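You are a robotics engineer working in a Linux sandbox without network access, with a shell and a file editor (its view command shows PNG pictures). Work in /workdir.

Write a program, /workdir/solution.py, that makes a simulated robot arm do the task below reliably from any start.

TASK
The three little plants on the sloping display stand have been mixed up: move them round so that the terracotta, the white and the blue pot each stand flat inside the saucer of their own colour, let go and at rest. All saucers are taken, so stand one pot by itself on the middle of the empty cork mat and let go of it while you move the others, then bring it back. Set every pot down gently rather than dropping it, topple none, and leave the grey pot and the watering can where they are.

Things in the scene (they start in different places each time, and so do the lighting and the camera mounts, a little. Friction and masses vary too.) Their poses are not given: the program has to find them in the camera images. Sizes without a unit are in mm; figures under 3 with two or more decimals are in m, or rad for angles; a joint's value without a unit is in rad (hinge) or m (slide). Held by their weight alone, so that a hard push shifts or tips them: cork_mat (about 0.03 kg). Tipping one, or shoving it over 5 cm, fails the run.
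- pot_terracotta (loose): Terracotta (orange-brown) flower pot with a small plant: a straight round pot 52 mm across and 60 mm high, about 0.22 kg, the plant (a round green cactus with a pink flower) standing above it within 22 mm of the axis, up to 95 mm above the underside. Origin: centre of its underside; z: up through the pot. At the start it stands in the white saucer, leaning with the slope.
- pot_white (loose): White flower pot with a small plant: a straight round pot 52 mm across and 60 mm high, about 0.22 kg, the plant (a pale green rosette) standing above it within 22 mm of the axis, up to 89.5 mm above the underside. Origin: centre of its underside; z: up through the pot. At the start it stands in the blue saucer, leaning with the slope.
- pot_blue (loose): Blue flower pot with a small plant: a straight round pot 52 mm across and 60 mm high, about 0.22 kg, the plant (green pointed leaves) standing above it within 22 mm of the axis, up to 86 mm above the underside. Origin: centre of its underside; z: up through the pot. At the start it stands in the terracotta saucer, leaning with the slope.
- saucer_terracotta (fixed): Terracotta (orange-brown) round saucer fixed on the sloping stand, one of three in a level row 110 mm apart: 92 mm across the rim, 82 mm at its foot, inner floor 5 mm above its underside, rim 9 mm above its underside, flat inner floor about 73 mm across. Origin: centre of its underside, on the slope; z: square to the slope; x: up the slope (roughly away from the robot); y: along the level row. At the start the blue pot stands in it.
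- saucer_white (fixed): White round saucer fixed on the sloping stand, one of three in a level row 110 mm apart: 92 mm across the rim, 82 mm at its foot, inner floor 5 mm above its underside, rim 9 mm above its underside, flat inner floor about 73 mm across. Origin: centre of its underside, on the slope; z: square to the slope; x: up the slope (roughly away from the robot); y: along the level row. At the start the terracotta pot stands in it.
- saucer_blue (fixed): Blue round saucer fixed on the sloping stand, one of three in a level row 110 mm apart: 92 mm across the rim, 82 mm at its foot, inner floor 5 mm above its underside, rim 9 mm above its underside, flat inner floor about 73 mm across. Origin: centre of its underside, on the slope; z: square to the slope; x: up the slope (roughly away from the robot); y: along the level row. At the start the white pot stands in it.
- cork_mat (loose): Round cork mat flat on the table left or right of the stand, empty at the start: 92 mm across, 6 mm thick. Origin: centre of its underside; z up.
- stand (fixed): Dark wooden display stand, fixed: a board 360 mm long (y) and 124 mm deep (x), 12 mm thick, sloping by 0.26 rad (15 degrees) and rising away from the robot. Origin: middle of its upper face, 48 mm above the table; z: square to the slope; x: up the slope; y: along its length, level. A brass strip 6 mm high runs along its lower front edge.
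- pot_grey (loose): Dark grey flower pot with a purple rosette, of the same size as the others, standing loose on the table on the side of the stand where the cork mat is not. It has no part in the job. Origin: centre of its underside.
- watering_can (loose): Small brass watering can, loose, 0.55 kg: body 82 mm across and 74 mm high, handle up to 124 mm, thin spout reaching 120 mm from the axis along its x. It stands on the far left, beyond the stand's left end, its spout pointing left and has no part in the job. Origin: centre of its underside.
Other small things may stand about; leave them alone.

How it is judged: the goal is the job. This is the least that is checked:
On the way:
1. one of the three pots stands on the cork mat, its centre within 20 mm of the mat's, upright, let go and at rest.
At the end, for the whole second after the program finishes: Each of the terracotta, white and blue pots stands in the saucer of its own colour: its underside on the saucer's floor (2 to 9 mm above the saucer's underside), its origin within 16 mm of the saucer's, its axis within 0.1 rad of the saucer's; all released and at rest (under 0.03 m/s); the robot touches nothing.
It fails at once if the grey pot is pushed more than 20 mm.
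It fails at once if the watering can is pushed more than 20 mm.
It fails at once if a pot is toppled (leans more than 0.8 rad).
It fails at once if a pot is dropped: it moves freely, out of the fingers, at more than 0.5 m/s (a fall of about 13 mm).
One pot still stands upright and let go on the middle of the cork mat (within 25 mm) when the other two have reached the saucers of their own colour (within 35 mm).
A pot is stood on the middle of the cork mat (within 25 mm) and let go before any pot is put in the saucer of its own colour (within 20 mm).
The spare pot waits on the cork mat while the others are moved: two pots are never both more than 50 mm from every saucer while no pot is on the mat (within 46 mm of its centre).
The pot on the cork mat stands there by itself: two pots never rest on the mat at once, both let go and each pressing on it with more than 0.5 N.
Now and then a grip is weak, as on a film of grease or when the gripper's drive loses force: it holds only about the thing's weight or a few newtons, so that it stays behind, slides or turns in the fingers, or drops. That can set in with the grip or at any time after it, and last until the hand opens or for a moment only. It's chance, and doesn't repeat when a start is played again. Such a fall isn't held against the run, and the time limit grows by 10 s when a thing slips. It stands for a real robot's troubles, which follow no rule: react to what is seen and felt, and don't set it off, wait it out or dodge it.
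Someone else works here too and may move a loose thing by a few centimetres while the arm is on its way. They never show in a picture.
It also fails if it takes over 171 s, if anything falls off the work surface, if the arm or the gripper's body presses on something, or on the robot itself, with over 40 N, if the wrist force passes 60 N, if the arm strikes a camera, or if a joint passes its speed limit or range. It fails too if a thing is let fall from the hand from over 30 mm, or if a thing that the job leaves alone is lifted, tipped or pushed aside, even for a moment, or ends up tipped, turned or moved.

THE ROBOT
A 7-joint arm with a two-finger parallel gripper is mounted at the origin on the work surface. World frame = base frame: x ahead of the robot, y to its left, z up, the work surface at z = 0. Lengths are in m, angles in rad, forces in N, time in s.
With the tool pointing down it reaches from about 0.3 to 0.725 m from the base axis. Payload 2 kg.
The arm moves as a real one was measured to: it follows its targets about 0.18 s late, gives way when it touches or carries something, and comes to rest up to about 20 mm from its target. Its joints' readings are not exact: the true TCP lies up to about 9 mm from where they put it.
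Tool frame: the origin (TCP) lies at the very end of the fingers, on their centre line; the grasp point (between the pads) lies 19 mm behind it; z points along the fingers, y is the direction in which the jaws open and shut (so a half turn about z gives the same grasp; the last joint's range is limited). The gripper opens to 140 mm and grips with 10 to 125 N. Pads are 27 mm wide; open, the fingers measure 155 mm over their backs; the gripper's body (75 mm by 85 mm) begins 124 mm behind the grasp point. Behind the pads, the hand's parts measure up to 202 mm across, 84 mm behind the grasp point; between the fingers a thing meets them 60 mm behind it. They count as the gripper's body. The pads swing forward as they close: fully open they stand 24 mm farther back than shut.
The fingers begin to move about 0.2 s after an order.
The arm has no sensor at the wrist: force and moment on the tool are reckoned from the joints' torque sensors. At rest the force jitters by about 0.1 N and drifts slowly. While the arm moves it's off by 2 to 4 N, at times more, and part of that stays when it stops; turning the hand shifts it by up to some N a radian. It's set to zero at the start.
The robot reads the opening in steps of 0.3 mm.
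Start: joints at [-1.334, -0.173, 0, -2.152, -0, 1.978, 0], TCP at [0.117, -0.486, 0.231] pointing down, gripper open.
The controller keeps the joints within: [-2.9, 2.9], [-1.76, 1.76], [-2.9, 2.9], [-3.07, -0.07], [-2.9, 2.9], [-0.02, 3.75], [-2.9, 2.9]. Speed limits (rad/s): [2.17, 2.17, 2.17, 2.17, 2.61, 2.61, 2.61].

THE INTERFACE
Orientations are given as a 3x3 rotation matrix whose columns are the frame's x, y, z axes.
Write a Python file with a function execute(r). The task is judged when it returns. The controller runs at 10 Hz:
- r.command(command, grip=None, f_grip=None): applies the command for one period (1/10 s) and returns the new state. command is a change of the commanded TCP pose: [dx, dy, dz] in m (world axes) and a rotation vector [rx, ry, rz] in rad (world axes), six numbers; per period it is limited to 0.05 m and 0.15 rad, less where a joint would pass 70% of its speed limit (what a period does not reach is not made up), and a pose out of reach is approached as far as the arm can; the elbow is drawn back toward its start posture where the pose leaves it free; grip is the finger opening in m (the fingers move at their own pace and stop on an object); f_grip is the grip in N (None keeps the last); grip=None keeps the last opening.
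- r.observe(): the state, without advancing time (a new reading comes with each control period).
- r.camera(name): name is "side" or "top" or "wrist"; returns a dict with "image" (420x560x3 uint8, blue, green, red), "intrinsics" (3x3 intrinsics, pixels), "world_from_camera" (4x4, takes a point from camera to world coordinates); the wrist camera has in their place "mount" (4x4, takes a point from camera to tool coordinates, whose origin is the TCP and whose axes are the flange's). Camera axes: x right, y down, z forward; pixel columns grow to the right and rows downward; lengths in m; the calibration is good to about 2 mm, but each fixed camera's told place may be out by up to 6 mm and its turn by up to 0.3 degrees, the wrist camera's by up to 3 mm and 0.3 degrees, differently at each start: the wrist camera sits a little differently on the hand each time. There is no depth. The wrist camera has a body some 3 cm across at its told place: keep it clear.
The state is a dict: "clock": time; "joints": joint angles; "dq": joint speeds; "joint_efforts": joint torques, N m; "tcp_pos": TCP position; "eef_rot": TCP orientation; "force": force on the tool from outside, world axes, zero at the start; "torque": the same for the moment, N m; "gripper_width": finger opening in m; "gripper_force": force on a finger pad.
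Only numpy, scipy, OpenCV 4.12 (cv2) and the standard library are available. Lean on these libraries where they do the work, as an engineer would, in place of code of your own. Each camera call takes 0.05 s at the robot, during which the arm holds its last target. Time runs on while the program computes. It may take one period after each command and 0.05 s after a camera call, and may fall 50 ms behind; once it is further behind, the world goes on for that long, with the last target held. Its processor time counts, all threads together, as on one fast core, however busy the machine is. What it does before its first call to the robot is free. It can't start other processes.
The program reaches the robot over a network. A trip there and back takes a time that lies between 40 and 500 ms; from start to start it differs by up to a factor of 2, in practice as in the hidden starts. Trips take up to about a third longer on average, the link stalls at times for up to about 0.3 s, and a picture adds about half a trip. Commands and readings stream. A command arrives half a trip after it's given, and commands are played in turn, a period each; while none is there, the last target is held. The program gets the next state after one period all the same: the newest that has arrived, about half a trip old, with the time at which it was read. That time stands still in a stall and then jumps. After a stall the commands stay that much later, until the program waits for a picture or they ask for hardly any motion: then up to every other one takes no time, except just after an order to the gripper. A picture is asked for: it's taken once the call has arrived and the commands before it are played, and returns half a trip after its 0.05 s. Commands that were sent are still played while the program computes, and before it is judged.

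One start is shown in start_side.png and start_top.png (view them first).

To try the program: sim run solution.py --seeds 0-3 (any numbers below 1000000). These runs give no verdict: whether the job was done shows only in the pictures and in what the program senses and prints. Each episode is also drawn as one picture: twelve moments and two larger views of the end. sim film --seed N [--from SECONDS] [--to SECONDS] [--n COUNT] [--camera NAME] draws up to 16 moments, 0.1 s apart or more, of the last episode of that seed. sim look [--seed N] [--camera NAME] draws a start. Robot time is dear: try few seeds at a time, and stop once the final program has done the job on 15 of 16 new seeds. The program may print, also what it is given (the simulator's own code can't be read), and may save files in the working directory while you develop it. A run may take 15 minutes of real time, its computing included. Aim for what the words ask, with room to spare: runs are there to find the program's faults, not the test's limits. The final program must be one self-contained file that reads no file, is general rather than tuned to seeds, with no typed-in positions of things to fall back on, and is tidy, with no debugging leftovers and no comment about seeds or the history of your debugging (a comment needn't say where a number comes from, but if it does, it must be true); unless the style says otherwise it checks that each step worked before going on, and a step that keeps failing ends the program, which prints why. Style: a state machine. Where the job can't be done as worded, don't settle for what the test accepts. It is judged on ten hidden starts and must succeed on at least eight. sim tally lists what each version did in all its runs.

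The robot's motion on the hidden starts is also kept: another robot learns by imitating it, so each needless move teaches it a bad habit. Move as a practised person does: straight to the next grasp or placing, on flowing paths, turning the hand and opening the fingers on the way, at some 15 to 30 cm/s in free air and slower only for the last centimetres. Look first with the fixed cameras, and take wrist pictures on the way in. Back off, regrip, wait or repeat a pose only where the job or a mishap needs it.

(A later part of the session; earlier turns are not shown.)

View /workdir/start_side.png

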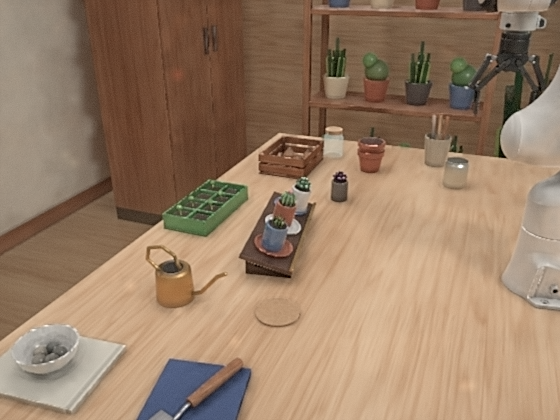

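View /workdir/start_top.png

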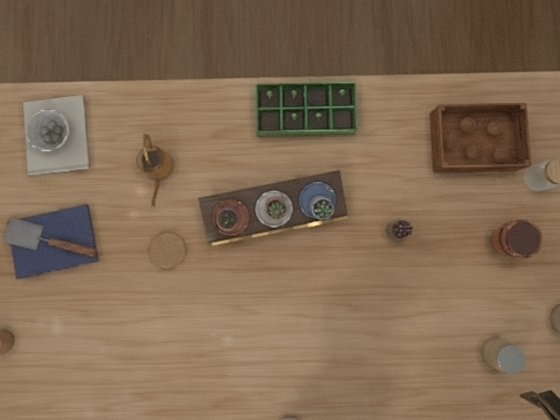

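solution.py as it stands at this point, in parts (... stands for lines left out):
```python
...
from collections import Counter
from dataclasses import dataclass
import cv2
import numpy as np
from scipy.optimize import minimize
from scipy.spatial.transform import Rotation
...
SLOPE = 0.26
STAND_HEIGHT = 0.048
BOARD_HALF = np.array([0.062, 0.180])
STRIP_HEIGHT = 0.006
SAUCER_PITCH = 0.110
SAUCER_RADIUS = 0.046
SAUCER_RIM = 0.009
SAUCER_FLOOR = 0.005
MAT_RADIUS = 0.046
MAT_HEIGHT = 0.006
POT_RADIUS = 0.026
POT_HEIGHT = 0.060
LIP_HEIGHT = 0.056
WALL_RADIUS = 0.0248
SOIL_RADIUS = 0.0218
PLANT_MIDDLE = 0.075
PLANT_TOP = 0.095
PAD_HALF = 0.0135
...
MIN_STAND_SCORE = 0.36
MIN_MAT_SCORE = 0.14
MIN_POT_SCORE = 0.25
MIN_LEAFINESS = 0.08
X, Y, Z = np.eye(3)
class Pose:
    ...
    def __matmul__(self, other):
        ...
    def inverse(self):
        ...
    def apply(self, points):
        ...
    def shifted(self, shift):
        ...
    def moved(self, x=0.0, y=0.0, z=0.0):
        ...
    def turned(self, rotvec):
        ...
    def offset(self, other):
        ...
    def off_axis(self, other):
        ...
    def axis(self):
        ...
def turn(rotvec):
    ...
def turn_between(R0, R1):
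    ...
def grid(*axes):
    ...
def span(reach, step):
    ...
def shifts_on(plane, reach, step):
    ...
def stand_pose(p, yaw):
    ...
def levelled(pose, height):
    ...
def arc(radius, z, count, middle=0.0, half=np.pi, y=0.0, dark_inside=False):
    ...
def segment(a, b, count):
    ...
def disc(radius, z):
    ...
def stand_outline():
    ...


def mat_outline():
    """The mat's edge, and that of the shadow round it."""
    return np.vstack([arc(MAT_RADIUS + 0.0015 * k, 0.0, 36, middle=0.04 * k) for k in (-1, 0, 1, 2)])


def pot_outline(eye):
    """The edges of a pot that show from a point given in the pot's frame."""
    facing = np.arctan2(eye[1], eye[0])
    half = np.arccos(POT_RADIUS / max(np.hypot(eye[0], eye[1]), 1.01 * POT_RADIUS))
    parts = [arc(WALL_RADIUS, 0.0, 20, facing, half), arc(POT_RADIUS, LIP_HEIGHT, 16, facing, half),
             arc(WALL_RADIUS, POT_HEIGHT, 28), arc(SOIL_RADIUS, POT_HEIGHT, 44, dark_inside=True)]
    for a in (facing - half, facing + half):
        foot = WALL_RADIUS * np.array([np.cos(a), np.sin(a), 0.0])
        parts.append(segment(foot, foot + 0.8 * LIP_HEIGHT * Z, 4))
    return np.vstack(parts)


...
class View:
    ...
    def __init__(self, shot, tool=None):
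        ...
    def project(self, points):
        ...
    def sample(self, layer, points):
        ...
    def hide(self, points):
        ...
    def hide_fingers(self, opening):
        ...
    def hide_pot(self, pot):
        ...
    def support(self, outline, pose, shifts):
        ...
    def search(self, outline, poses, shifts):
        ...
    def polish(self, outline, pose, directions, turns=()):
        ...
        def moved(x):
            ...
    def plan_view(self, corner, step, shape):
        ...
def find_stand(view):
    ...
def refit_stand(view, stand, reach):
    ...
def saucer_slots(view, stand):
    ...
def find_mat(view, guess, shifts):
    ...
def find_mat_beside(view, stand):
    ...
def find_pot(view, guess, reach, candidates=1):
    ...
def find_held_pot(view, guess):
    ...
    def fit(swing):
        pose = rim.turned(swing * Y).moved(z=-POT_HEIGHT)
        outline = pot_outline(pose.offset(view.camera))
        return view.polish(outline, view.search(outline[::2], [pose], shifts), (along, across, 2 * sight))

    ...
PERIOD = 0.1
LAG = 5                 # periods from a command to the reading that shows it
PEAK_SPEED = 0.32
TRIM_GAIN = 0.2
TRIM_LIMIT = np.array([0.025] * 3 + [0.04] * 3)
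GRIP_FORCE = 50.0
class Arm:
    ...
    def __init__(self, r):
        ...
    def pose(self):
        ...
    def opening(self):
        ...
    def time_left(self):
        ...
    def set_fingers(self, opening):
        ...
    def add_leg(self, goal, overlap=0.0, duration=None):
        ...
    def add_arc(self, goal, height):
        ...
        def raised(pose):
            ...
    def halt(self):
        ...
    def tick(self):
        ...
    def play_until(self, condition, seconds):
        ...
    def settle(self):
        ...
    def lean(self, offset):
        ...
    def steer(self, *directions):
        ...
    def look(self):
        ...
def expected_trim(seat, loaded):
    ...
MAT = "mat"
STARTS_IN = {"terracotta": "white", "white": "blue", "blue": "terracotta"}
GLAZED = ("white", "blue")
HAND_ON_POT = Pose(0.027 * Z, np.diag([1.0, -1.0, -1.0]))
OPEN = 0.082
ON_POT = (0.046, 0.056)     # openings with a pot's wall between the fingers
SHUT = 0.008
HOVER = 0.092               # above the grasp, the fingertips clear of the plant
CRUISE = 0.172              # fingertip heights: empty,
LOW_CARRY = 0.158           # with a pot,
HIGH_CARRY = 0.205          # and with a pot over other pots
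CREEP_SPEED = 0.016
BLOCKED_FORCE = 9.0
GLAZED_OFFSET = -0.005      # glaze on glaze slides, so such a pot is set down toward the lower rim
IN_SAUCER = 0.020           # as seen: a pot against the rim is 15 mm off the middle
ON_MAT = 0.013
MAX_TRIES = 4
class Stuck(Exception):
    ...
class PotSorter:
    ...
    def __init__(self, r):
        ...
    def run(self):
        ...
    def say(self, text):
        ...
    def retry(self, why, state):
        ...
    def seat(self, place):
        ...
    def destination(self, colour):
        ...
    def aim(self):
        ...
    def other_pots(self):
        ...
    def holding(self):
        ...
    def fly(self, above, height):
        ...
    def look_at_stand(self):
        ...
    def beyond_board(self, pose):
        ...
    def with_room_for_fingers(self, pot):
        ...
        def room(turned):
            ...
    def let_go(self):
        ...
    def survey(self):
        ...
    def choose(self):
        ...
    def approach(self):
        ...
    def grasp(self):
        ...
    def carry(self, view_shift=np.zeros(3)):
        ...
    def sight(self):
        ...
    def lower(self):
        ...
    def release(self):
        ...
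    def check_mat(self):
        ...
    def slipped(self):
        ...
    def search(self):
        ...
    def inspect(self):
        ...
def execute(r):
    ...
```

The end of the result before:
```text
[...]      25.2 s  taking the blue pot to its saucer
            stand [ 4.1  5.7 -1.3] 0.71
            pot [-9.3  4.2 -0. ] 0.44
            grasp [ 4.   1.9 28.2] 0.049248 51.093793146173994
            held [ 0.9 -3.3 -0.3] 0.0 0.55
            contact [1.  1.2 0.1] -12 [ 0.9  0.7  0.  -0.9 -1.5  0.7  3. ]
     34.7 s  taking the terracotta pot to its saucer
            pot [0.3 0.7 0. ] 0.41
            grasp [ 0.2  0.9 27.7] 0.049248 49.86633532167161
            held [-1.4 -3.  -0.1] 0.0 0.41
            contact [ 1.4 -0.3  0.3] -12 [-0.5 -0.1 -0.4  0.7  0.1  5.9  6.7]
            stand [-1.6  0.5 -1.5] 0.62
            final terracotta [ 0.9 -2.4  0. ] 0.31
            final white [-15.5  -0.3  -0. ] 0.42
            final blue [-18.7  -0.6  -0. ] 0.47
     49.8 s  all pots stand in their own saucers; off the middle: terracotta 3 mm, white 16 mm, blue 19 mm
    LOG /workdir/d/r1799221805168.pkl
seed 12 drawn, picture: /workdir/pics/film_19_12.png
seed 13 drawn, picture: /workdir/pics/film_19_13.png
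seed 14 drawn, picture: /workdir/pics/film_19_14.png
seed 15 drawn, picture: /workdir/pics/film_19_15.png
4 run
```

```bash
cd /workdir; python3 - <<'E'
import pickle,numpy as np
np.set_printoptions(precision=1,suppress=True,linewidth=200)
for f,w in(('d/r1799221869667.pkl',[(6.5,9.6),(13,16)]),('d/r1799221852107.pkl',[(41.3,44.4)])):
    log=pickle.load(open(f,'rb'))
    for a,b in w:
        print(f)
        for k,c,g,s in log:
            if k=='cmd' and a<s['clock']<b:print(round(s['clock'],2),g,c[:3]*1e3,s['tcp_pos']*1e3,round(s['gripper_width']*1e3,1),round(s['gripper_force'],1),s['force'])
E
sim film --seed 13 --from 7.5 --to 9.5 --n 16 --camera wrist; sim film --seed 14 --from 42.4 --to 44.4 --n 16 --camera side
```

```text
d/r1799221869667.pkl
6.52 None [  2.7  -0.6 -10.5] [588.2 -89.2 162.3] 82.0 0.0 [ 2.  -1.2  1.4]
6.59 None [ 2.1 -0.3 -7.9] [590.4 -91.1 155.8] 82.0 0.0 [ 0.9 -1.1  1. ]
6.72 None [ 0.4  0.2 -5.2] [594.3 -93.  140.7] 82.0 0.0 [ 1.4 -2.5  1. ]
6.78 None [-0.1  0.4 -2.4] [596.5 -93.4 131.5] 82.0 0.0 [ 1.  -3.2  1. ]
6.78 None [-0.4  0.3 -0.5] [596.5 -93.4 131.5] 82.0 0.0 [ 1.  -3.2  1. ]
7.02 None [-0.4  0.2 -0.1] [602.1 -93.9 101.7] 82.0 0.0 [ 2.7 -2.6  1.5]
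7.11 0.0 [0. 0. 0.] [603.  -94.   93.6] 82.0 0.0 [ 2.2 -2.1  0.3]
7.22 None [0. 0. 0.] [603.4 -93.7  88.1] 82.0 0.0 [ 1.7 -2.7  0.5]
7.32 None [0. 0. 0.] [603.5 -93.5  86.3] 82.0 0.0 [ 1.7 -2.7  1.4]
7.42 None [0. 0. 0.] [603.7 -93.3  86.2] 82.0 0.0 [ 1.7 -2.7  1.5]
7.52 None [0. 0. 0.] [603.7 -93.2  86.2] 82.0 0.0 [ 2.  -2.6  1.9]
7.61 None [0. 0. 0.] [603.7 -93.2  86.1] 78.1 0.0 [ 2.2 -2.7  1.7]
7.72 None [0. 0. 0.] [603.7 -93.4  86.1] 51.5 3.7 [-0.3 -6.6  6. ]
7.82 None [0. 0. 0.] [604.3 -93.5  87.4] 49.2 50.7 [ 1.7 -1.6 -0.8]
7.92 None [-0.8  0.3  1.3] [604.  -93.5  86.6] 49.2 50.9 [ 0.4 -1.9  1.8]
8.01 None [-1.9  0.4  5.7] [603.9 -93.5  86.5] 50.9 11.6 [ 0.8 -2.2  0. ]
8.12 None [-3.2  0.5 11.2] [603.9 -93.6  86.4] 51.2 4.9 [ 0.9 -2.2  1.1]
8.22 None [-4.2  0.6 15.2] [603.9 -93.6  86.4] 51.2 4.9 [ 1.1 -2.1  1.4]
8.32 None [-4.4  0.6 16.1] [603.9 -93.5  86.3] 51.2 4.9 [ 1.4 -1.8  1.5]
8.42 None [-4.   0.1 13.7] [603.9 -93.6  86.3] 51.2 4.9 [ 1.6 -1.8  1.4]
8.5 None [-4.1 -2.8  8.8] [604.  -93.7  86.6] 51.2 4.8 [ 1.6 -1.7  0.1]
8.62 None [-5.  -7.6  3.3] [604.9 -94.6  91. ] 51.2 4.4 [ 1.5 -2.5 -2.6]
8.72 None [ -6.9 -13.    0.3] [603.4 -95.6 100.7] 51.2 3.5 [ 2.9 -3.2 -1.5]
8.81 None [ -9.5 -18.1   0. ] [600.4 -96.1 114.5] 49.2 2.9 [ 0.2 -2.9 -1.2]
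8.89 None [-11.7 -22.3   0. ] [597.4 -96.1 129.7] 17.8 0.0 [ 0.7 -2.4 -0.8]
9.02 None [0. 0. 0.] [591.4 -97.7 149.2] 0.0 0.0 [ 3.1 -0.9 -0.7]
9.12 0.082 [1.3 0.7 0.5] [ 585.6 -102.4  158.1] 0.0 0.0 [ 2.7 -0.7  1. ]
9.22 None [2.5 4.2 3.4] [ 578.1 -111.5  160.4] 0.0 0.0 [ 2.4  0.5 -0.3]
9.32 None [4.  8.5 7. ] [ 568.6 -126.1  158.9] 0.0 0.0 [ 2.7 -0.8 -0.2]
9.41 None [ 5.2 11.8  9.8] [ 558.2 -143.8  157.9] 0.0 0.0 [ 3.  -2.4 -0.3]
9.51 None [ 5.5 12.9 10.8] [ 551.8 -158.9  158.6] 0.0 0.0 [ 1.7 -2.6  0.1]
d/r1799221869667.pkl
13.03 None [  3.4  -0.2 -12.8] [575.9 -94.8 170.2] 82.0 0.0 [ 0.8 -1.9  3.2]
13.12 None [  3.2  -0.3 -12.2] [576.  -94.7 166.5] 82.0 0.0 [ 0.7 -2.4  2.5]
13.22 None [  2.8  -0.3 -10.5] [576.8 -94.6 159.3] 82.0 0.0 [ 2.  -3.3  2.5]
13.33 None [ 2.1 -0.2 -7.9] [578.8 -94.6 148.1] 82.0 0.0 [ 1.5 -2.8  1.3]
13.42 None [ 0.3 -0.  -5.2] [581.  -94.6 137.7] 82.0 0.0 [ 0.3 -1.1  1.1]
13.53 None [-0.1  0.  -2.4] [584.4 -94.7 123.1] 82.0 0.0 [ 2.1 -2.2  2.2]
13.63 None [-0.4 -0.  -0.5] [587.1 -94.7 109.6] 82.0 0.0 [ 1.5 -2.   2.3]
13.72 None [-0.2 -0.1 -0.1] [588.7 -94.8 100.5] 82.0 0.0 [ 1.4 -2.2  0.6]
13.82 0.0 [0. 0. 0.] [589.8 -94.8  91.7] 82.0 0.0 [ 1.7 -2.4  1.9]
13.93 None [0. 0. 0.] [590.4 -94.8  85.5] 82.0 0.0 [ 0.6 -2.5  1. ]
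14.03 None [0. 0. 0.] [590.5 -94.8  82.6] 82.0 0.0 [ 1.2 -2.4  1. ]
14.12 None [0. 0. 0.] [590.5 -94.8  82.3] 82.0 0.0 [ 1.2 -2.7  2.1]
14.23 None [0. 0. 0.] [590.7 -94.8  82.4] 82.0 0.0 [ 1.2 -2.7  1.5]
14.31 None [0. 0. 0.] [590.7 -94.8  82.4] 70.0 0.0 [ 1.3 -3.   1.3]
14.43 None [0. 0. 0.] [591.4 -95.   83.8] 49.2 50.6 [ 2.5 -2.4 -0.1]
14.53 None [-0.9 -0.4  1.3] [591.1 -94.8  83. ] 49.2 51.4 [-0.4 -1.1  2.5]
14.62 None [-2.  -0.1  5.7] [591.1 -94.8  83. ] 49.2 50.9 [ 2.4 -1.8 -0.3]
14.73 None [-3.3  0.1 11.3] [591.1 -94.9  82.9] 51.2 6.9 [ 2.9 -2.6 -2.2]
14.82 None [-4.4  0.3 15.5] [591.1 -94.9  82.9] 51.2 6.2 [ 2.9 -2.6 -2.1]
14.93 None [-4.6  0.4 16.6] [591.1 -94.9  82.9] 51.2 6.2 [ 2.7 -2.5 -2.1]
15.03 None [-4.1  0.  14.4] [591.1 -94.9  82.9] 51.2 6.2 [ 2.7 -2.4 -2. ]
15.13 None [-4.  -2.6  9.6] [591.8 -95.1  84.8] 51.2 5.9 [ 2.5 -1.4 -3.4]
15.22 None [-4.6 -7.4  3.9] [591.5 -95.5  90.7] 51.2 5.2 [ 3.  -0.4 -3. ]
15.33 None [ -6.1 -12.9   0.4] [588.8 -95.7 104.4] 51.2 3.4 [ 2.1 -2.  -3.2]
15.43 None [ -8.4 -18.2   0. ] [585.5 -95.8 122.5] 27.5 0.0 [ 2.2 -1.7 -1.5]
15.53 None [0. 0. 0.] [581.1 -96.4 140.3] 0.3 0.0 [ 1.6 -2.8 -1.7]
15.63 0.082 [1.2 0.6 0.6] [575.8 -98.7 153.3] 0.0 0.0 [ 2.  -1.5 -0.4]
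15.73 None [1.7 3.5 4. ] [ 569.5 -104.7  159.3] 0.0 0.0 [ 2.7  0.7 -1.2]
15.82 None [2.5 7.  8. ] [ 562.5 -114.9  159.9] 0.0 0.0 [2.8 0.2 0.8]
15.93 None [ 2.9  9.2 10.6] [ 555.5 -129.1  159.3] 0.0 0.0 [ 0.9 -1.4 -0.2]
d/r1799221852107.pkl
41.31 None [  0.   -0.2 -12.6] [473.7 325.6 130.1] 82.0 0.0 [ 0.4  0.9 -0.3]
41.42 None [  0.   -0.2 -13.2] [474.6 325.9 129.5] 82.0 0.0 [ 0.5  0.5 -0.6]
41.52 None [  0.1  -0.3 -12.6] [474.9 325.7 126.6] 82.0 0.0 [0.7 1.  0.3]
41.61 None [  0.   -0.3 -10.8] [475.  325.3 120.9] 82.0 0.0 [0.8 0.5 2.6]
41.71 None [ 0.  -0.2 -8.2] [474.9 324.7 111.2] 82.0 0.0 [ 0.9 -0.5  1.5]
41.81 None [ 0.3 -0.  -5.1] [475.  324.3  98.8] 82.0 0.0 [0.5 0.7 1.8]
41.92 None [ 0.2  0.  -2.3] [474.9 323.8  83.6] 82.0 0.0 [ 0.3 -0.3  0.6]
42.01 None [ 0.2  0.1 -0.4] [474.7 323.4  71. ] 82.0 0.0 [-0.2  1.6  0.5]
42.11 None [0.2 0.1 0. ] [474.5 323.   58.8] 82.0 0.0 [ 0.   1.3 -0.2]
42.22 0.0 [0. 0. 0.] [474.3 322.8  48.6] 82.0 0.0 [ 1.  -1.   0.9]
42.3 None [0. 0. 0.] [474.4 322.7  43.4] 82.0 0.0 [1.9 1.3 0.1]
42.42 None [0. 0. 0.] [474.7 322.5  39.7] 82.0 0.0 [1.4 1.7 0.8]
42.51 None [0. 0. 0.] [475.  322.2  39.2] 82.0 0.0 [1.4 1.3 0.5]
42.6 None [0. 0. 0.] [475.3 322.1  39.1] 82.0 0.0 [1.2 1.4 0.7]
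42.72 None [0. 0. 0.] [475.5 321.9  39. ] 68.0 0.0 [1.1 1.5 0.8]
42.81 None [0. 0. 0.] [476.2 322.2  39.8] 49.2 49.9 [ 1.4  2.4 -1.4]
42.91 None [1.5 0.1 2. ] [476.3 322.3  39.5] 49.2 50.5 [-0.   0.8  1.6]
43.02 None [1.2 0.1 5.8] [476.4 322.3  39.5] 49.2 50.5 [-1.1  0.2  2.2]
43.11 None [ 0.9  0.1 11.7] [476.5 322.2  39.4] 50.9 12.2 [-0.5  1.  -0.9]
43.22 None [ 0.8  0.  17.8] [476.7 322.2  39.3] 50.9 11.6 [-0.3  0.4 -0.1]
43.31 None [ 0.6  0.  22.7] [476.8 322.2  39.3] 50.9 11.6 [-0.3  0.9  0.5]
43.4 None [ 0.5  0.  25.5] [477.  322.   39.4] 50.9 11.5 [ 0.   1.  -0.6]
43.51 None [ 0.4  0.  25.6] [478.6 321.6  40.1] 50.9 11.2 [-0.9  0.3 -2.4]
43.62 None [ 0.3  0.  23. ] [481.8 321.2  45.1] 50.9 10.1 [-0.9  0.9 -4.7]
43.73 None [ 0.3 -0.  18.2] [484.8 321.   58.8] 50.9 6.9 [-0.1  0.7 -4.4]
43.82 None [ 0.5 -0.8 12. ] [487.5 321.8  78.9] 30.8 0.0 [ 1.7  0.7 -3.6]
43.92 None [0. 0. 0.] [489.3 321.6 106.3] 0.3 0.0 [ 1.9  1.3 -2.6]
44.02 0.082 [-1.2  0.3 -0.8] [490.  321.  134.9] 0.0 0.0 [ 0.4  0.4 -2.2]
44.11 None [0.7 0.1 0.5] [489.9 320.4 159.4] 0.0 0.0 [-0.7  0.9 -0.9]
44.21 None [ 2.3 -0.1  1.6] [489.7 320.  181.4] 0.0 0.0 [ 0.5  1.1 -2.8]
44.31 None [ 2.5 -0.2  1.7] [489.8 319.7 196.5] 0.0 0.0 [-0.5  0.2 -1.1]
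picture: /workdir/pics/part_1_13.png
picture: /workdir/pics/part_2_14.png
```

View /workdir/pics/part_1_13.png

```bash
cd /workdir; cat > t15.py <<'E'
import src
from src import *
import pickle,glob
np.set_printoptions(precision=1,suppress=True,linewidth=220)
S=[];I=[]
for fn in sorted(glob.glob('d/r*')):
    C=[e for e in pickle.load(open(fn,'rb')) if e[0]=='cam'];v=View(C[0][2]);st,_=find_stand(v);sl=saucer_slots(v,st)
    _,_,c,s=C[-1];v=View(c,Pose(s['tcp_pos'],s['eef_rot']));v.hide_fingers(s['gripper_width']);st,_=refit_stand(v,st,.027)
    S.append((v,st,sl,c))
base=src.pot_outline
def var(eye,k):
    f=np.arctan2(eye[1],eye[0]);o=base(eye)
    if k==1:return np.vstack([o,arc(.0243,.06,12,f,1.1,dark_inside=True)])
    if k==2:return np.vstack([o,arc(.0243,.06,20,f,1.3,dark_inside=True)])
    if k==3:return np.vstack([o,arc(.0243,.06,12,f,1.1,dark_inside=True),arc(SOIL_RADIUS,.06,20,f+np.pi,1.6,dark_inside=True)])
    if k==4:return np.vstack([o,arc(.0238,.06,14,f,1.1,dark_inside=True),arc(SOIL_RADIUS,.06,14,f+np.pi,1.6,dark_inside=True)])
    return o
for k in range(5):
    src.pot_outline=lambda e:var(e,k);print('variant',k)
    for col in('white','blue','terracotta'):
        R=[]
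        for v,st,sl,c in S:
            g=st.moved(0,sl[col]*.11,.005);p,q=find_pot(v,g,.036);R.append((g.off_axis(p)*1e3,q))
            if k==0 and g.off_axis(p)>.0175 and len(I)<8:
                im=cv2.resize(c['image'],None,fx=5,fy=5,interpolation=cv2.INTER_CUBIC);U=v.project(p.apply(base(p.offset(v.camera))[:,:3]))*5+2
                for u in U:cv2.circle(im,tuple(np.round(u).astype(int)),1,(0,255,255),-1)
                m=U.mean(0).astype(int);I.append(im[m[1]-270:m[1]+270,m[0]-250:m[0]+250])
        R=np.array(R);print(col[:4],R[:,0],R[:,1].min().round(2))
cv2.imwrite('d/m.png',np.vstack([np.hstack(I[:4]),np.hstack(I[4:8])]))
E
OMP_NUM_THREADS=1 python3 t15.py
```

View /workdir/d/m.png

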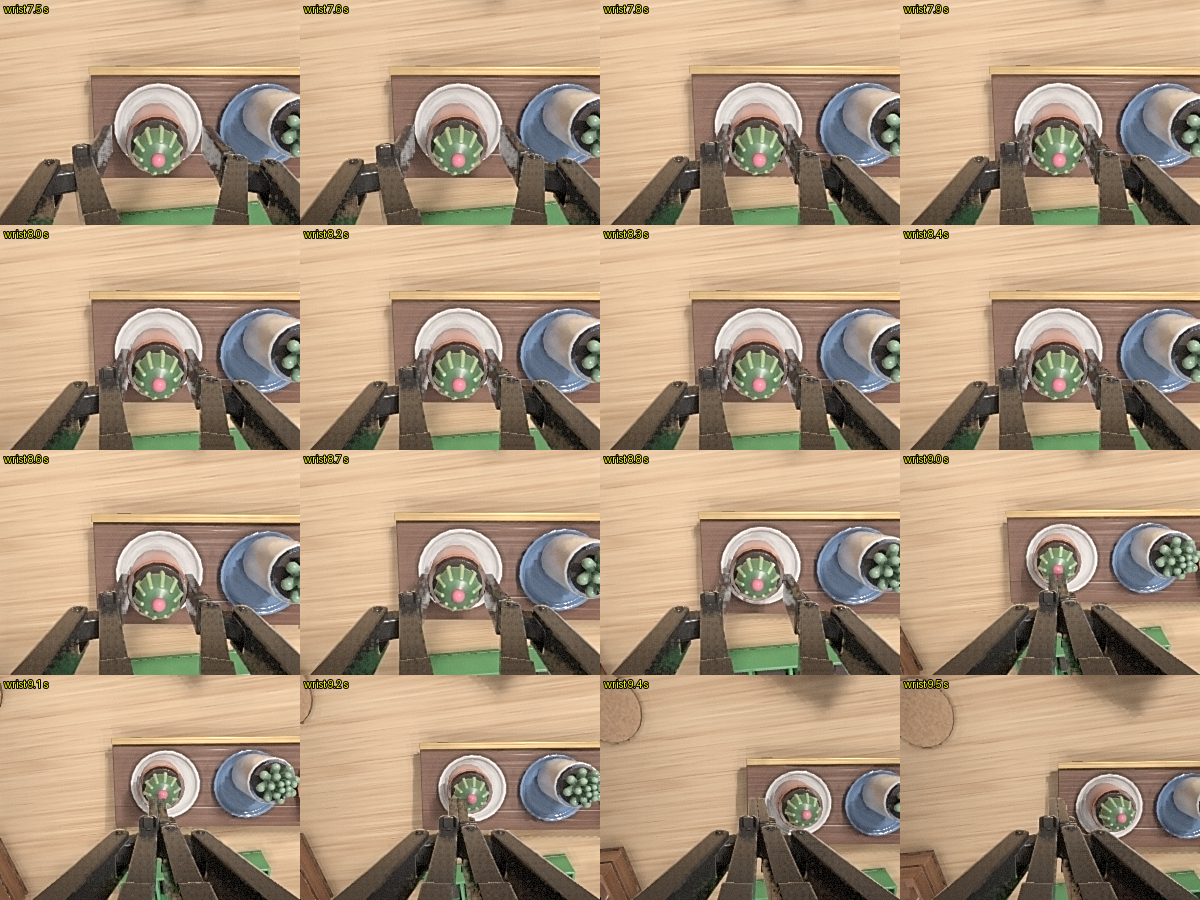

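```text
variant 0
whit [15.6 15.8 15.4 14.8 15.6 18.  18.3 15.3 15.3 15.  15.4 15.4 18.2 15.6 15.1 15.3] 0.4
blue [18.2 18.  15.4 15.7 15.4 15.7 17.5 15.5 18.3 15.2 17.8 15.3 15.6 18.7 15.5 18.2] 0.36
terr [ 1.8  3.4  2.6  6.2  2.4  4.8  8.7  6.   6.3  3.2 10.4  4.3  1.7  2.7  4.3  0.7] 0.28
variant 1
whit [15.6 15.8 15.5 14.8 15.5 15.6 15.2 15.3 15.3 15.  15.5 15.4 15.3 15.6 15.2 15.3] 0.37
blue [16.5 16.7 15.4 15.7 15.5 15.8 15.1 15.5 15.8 15.2 15.7 15.4 15.7 11.7 15.6 18. ] 0.37
terr [ 2.   3.9  2.8  4.3  2.3  2.5  7.4  4.9  4.8  2.2 10.3  4.3  1.6  2.6  3.8  2.6] 0.27
variant 2
whit [15.6 15.8 15.4 14.8 15.6 15.5 15.3 15.4 15.4 15.  15.5 15.3 15.3 15.6 15.1 15.4] 0.38
blue [15.1 16.4 15.5 15.6 15.5 15.8 15.  15.4 15.7 15.1 15.6 15.4 15.6 15.4 15.6 15. ] 0.38
terr [ 2.1  3.8  2.8  5.   2.3  2.6  7.5  4.9  4.7  2.1 10.4  4.3  1.7  2.8  3.8  2.7] 0.29
variant 3
whit [15.6 15.8 15.5 14.8 15.7 15.6 17.4 15.4 15.3 15.  15.4 15.4 15.4 15.5 15.2 15.4] 0.35
blue [15.9 16.3 15.5 15.5 15.6 15.7 15.1 15.4 15.9 15.2 15.6 15.3 15.6 15.6 15.6 15. ] 0.41
terr [ 2.1  3.8  2.7  6.2  2.3  2.7  9.4  5.1  4.8  2.2 10.3  4.3  1.4  2.6  3.9  2.7] 0.26
variant 4
whit [15.6 15.7 15.4 14.8 15.8 17.6 17.4 15.5 15.3 15.2 15.4 15.4 15.4 15.6 15.7 15.3] 0.36
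blue [16.  16.4 15.6 15.7 15.5 15.7 15.  15.6 16.2 15.3 15.8 15.5 15.8 11.8 15.6 16. ] 0.38
terr [ 2.1  3.9  2.8  6.3  2.3  2.5  9.   4.9  4.7  3.2 10.2  4.3  1.5  2.6  4.3  2.7] 0.26
```

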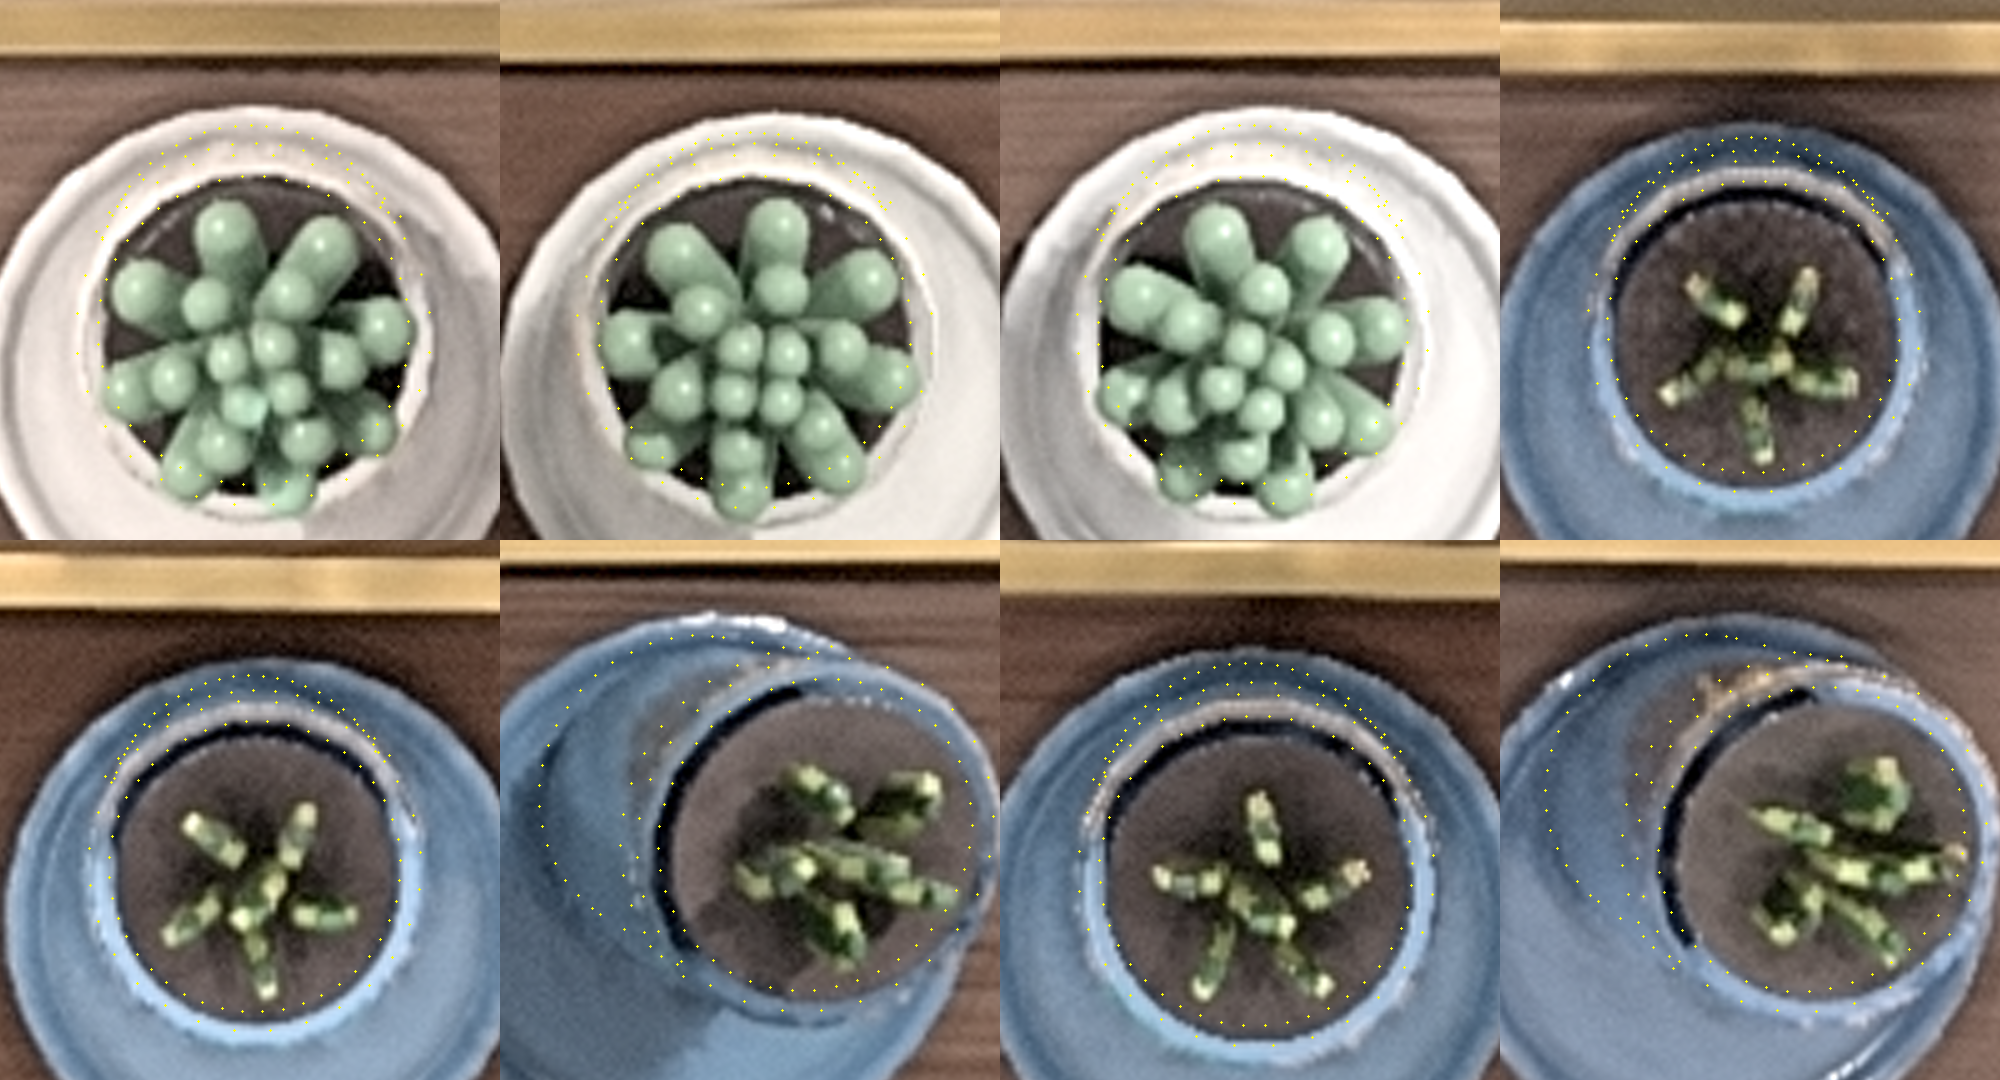

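```bash
cd /workdir; python3 - <<'E'
s=open('src.py').read()
def rep(a,b):
    global s
    assert a in s,a
    s=s.replace(a,b)
def block(start,end,new):
    global s
    i=s.index(start);j=s.index(end,i) if end else len(s);s=s[:i]+new+s[j:]
rep('def pot_outline(eye):\n    """The edges of a pot that show from a point given in the pot\'s frame."""','def pot_outline(eye, held=False):\n    """The edges of a pot that show from a point given in the pot\'s frame."""')
rep("    for a in (facing - half, facing + half):","    if not held:    # seen from above, the near side of the glossy rim looks as dark as the soil\n        parts.append(arc(WALL_RADIUS - 0.0005, POT_HEIGHT, 20, facing, 1.3, dark_inside=True))\n    for a in (facing - half, facing + half):")
rep("outline = pot_outline(pose.offset(view.camera))","outline = pot_outline(pose.offset(view.camera), held=True)")
open('src.py','w').write(s)
E
cat > t16.py <<'E'
from src import *
import pickle,glob
np.set_printoptions(precision=1,suppress=True,linewidth=220)
for fn in sorted(glob.glob('d/r*'))[-4:]:
    log=pickle.load(open(fn,'rb'));idx=[i for i,e in enumerate(log) if e[0]=='cam'];C=[log[i] for i in idx]
    v=View(C[0][2]);st,_=find_stand(v);sl=saucer_slots(v,st)
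    def V(e):
        v=View(e[2],Pose(e[3]['tcp_pos'],e[3]['eef_rot']));v.hide_fingers(e[3]['gripper_width']);return v
    st,_=refit_stand(V(C[1]),st,.027);v=V(C[-1]);sf,_=refit_stand(v,st,.012);fin={}
    for c,k in sl.items():g=sf.moved(0,k*.11,.005);fin[k]=g.offset(find_pot(v,g,.036)[0])*1e3
    print(fn)
    for i,e in zip(idx,C):
        s=e[3]
        if e[1]=='wrist' and s['gripper_width']<.06:
            v=V(e);y=st.offset(v.tool)[1]
            if abs(y)>.15:continue
            p,q=find_held_pot(v,v.tool@Pose(Z*.028,np.diag([1.,-1,-1])));v.hide_pot(p);s2,q=refit_stand(v,st,.012);k=round(y/.11)
            j=next(j for j in range(i+1,len(log)) if log[j][0]=='cmd' and log[j][2])
            at=Pose(log[j+2][3]['tcp_pos'],log[j+2][3]['eef_rot'])@v.tool.inverse()@p
            print(k,'refit',st.moved(y=k*.11).offset(s2.moved(y=k*.11))*1e3,round(q,2),'at release y',round(st.moved(y=k*.11).offset(at)[1]*1e3,1),'final',fin[k],'move since',st.R.T@(log[i+1][3]['tcp_pos']-s['tcp_pos'])*1e3, 'before',st.R.T@(s['tcp_pos']-log[i-1][3]['tcp_pos'])*1e3)
E
OMP_NUM_THREADS=1 python3 t16.py
```

```text
d/r1799221784592.pkl
-1 refit [-1.5 -0.2 -8.7] 0.65 at release y 0.2 final [-15.7  -1.6   0. ] move since [-0.1 -0.4 -0.7] before [ -3.3   0.8 -38.9]
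1 refit [ 1.7  1.8 -4.7] 0.67 at release y 0.5 final [ 1.3 -0.9 -0. ] move since [ 0.7 -0.1  0.1] before [ -2.1   7.5 -20.6]
0 refit [ 0.2  0.7 -3.8] 0.54 at release y 0.1 final [-15.  -3.   0.] move since [0.3 0.5 0.1] before [ -2.3  -0.1 -26.7]
d/r1799221805168.pkl
-1 refit [-1.6  0.8 -7.9] 0.66 at release y 1.9 final [-15.6  -0.2  -0. ] move since [-0.1  0.  -0.7] before [ -3.6 -30.8 -21.1]
0 refit [-1.6  2.  -2.6] 0.59 at release y 1.3 final [-15.3  -0.5   0. ] move since [0.1 0.1 0. ] before [ -5.1 -26.6 -15.3]
1 refit [ 0.5  3.4 -4.1] 0.56 at release y -0.2 final [ 1.  -2.5  0. ] move since [-0.1  0.7  0.1] before [ -1.1   0.1 -50.5]
d/r1799221852107.pkl
1 refit [ -1.7   0.5 -10.5] 0.6 at release y -0.5 final [-15.1  -1.4  -0. ] move since [0.3 0.2 0.1] before [ -5.5   1.  -61.5]
-1 refit [-2.1  0.3 -7.4] 0.59 at release y -0.5 final [-15.5  -0.8  -0. ] move since [ 1.  -0.1  0.5] before [  1.5 -27.  -29.5]
0 refit [-1.2 -0.7 -2.1] 0.55 at release y 0.3 final [ 3.2  1.9 -0. ] move since [ 0.1 -0.4  0.1] before [ -3.1  -0.3 -49.3]
d/r1799221869667.pkl
-1 refit [-0.3  1.2 -8.8] 0.61 at release y 1.2 final [-15.4  -0.9  -0. ] move since [ 0.6 -0.   0. ] before [ -5.2 -23.4 -25.6]
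0 refit [ 7.8  2.1 -3.3] 0.45 at release y 0.0 final [-14.9  -2.2   0. ] move since [0.2 0.1 0. ] before [ -8.1 -20.9 -15.1]
1 refit [-0.   2.4 -9.1] 0.58 at release y -0.2 final [-0.4 -2.6 -0. ] move since [0.5 0.9 0.5] before [ -0.3   0.2 -56.3]
```

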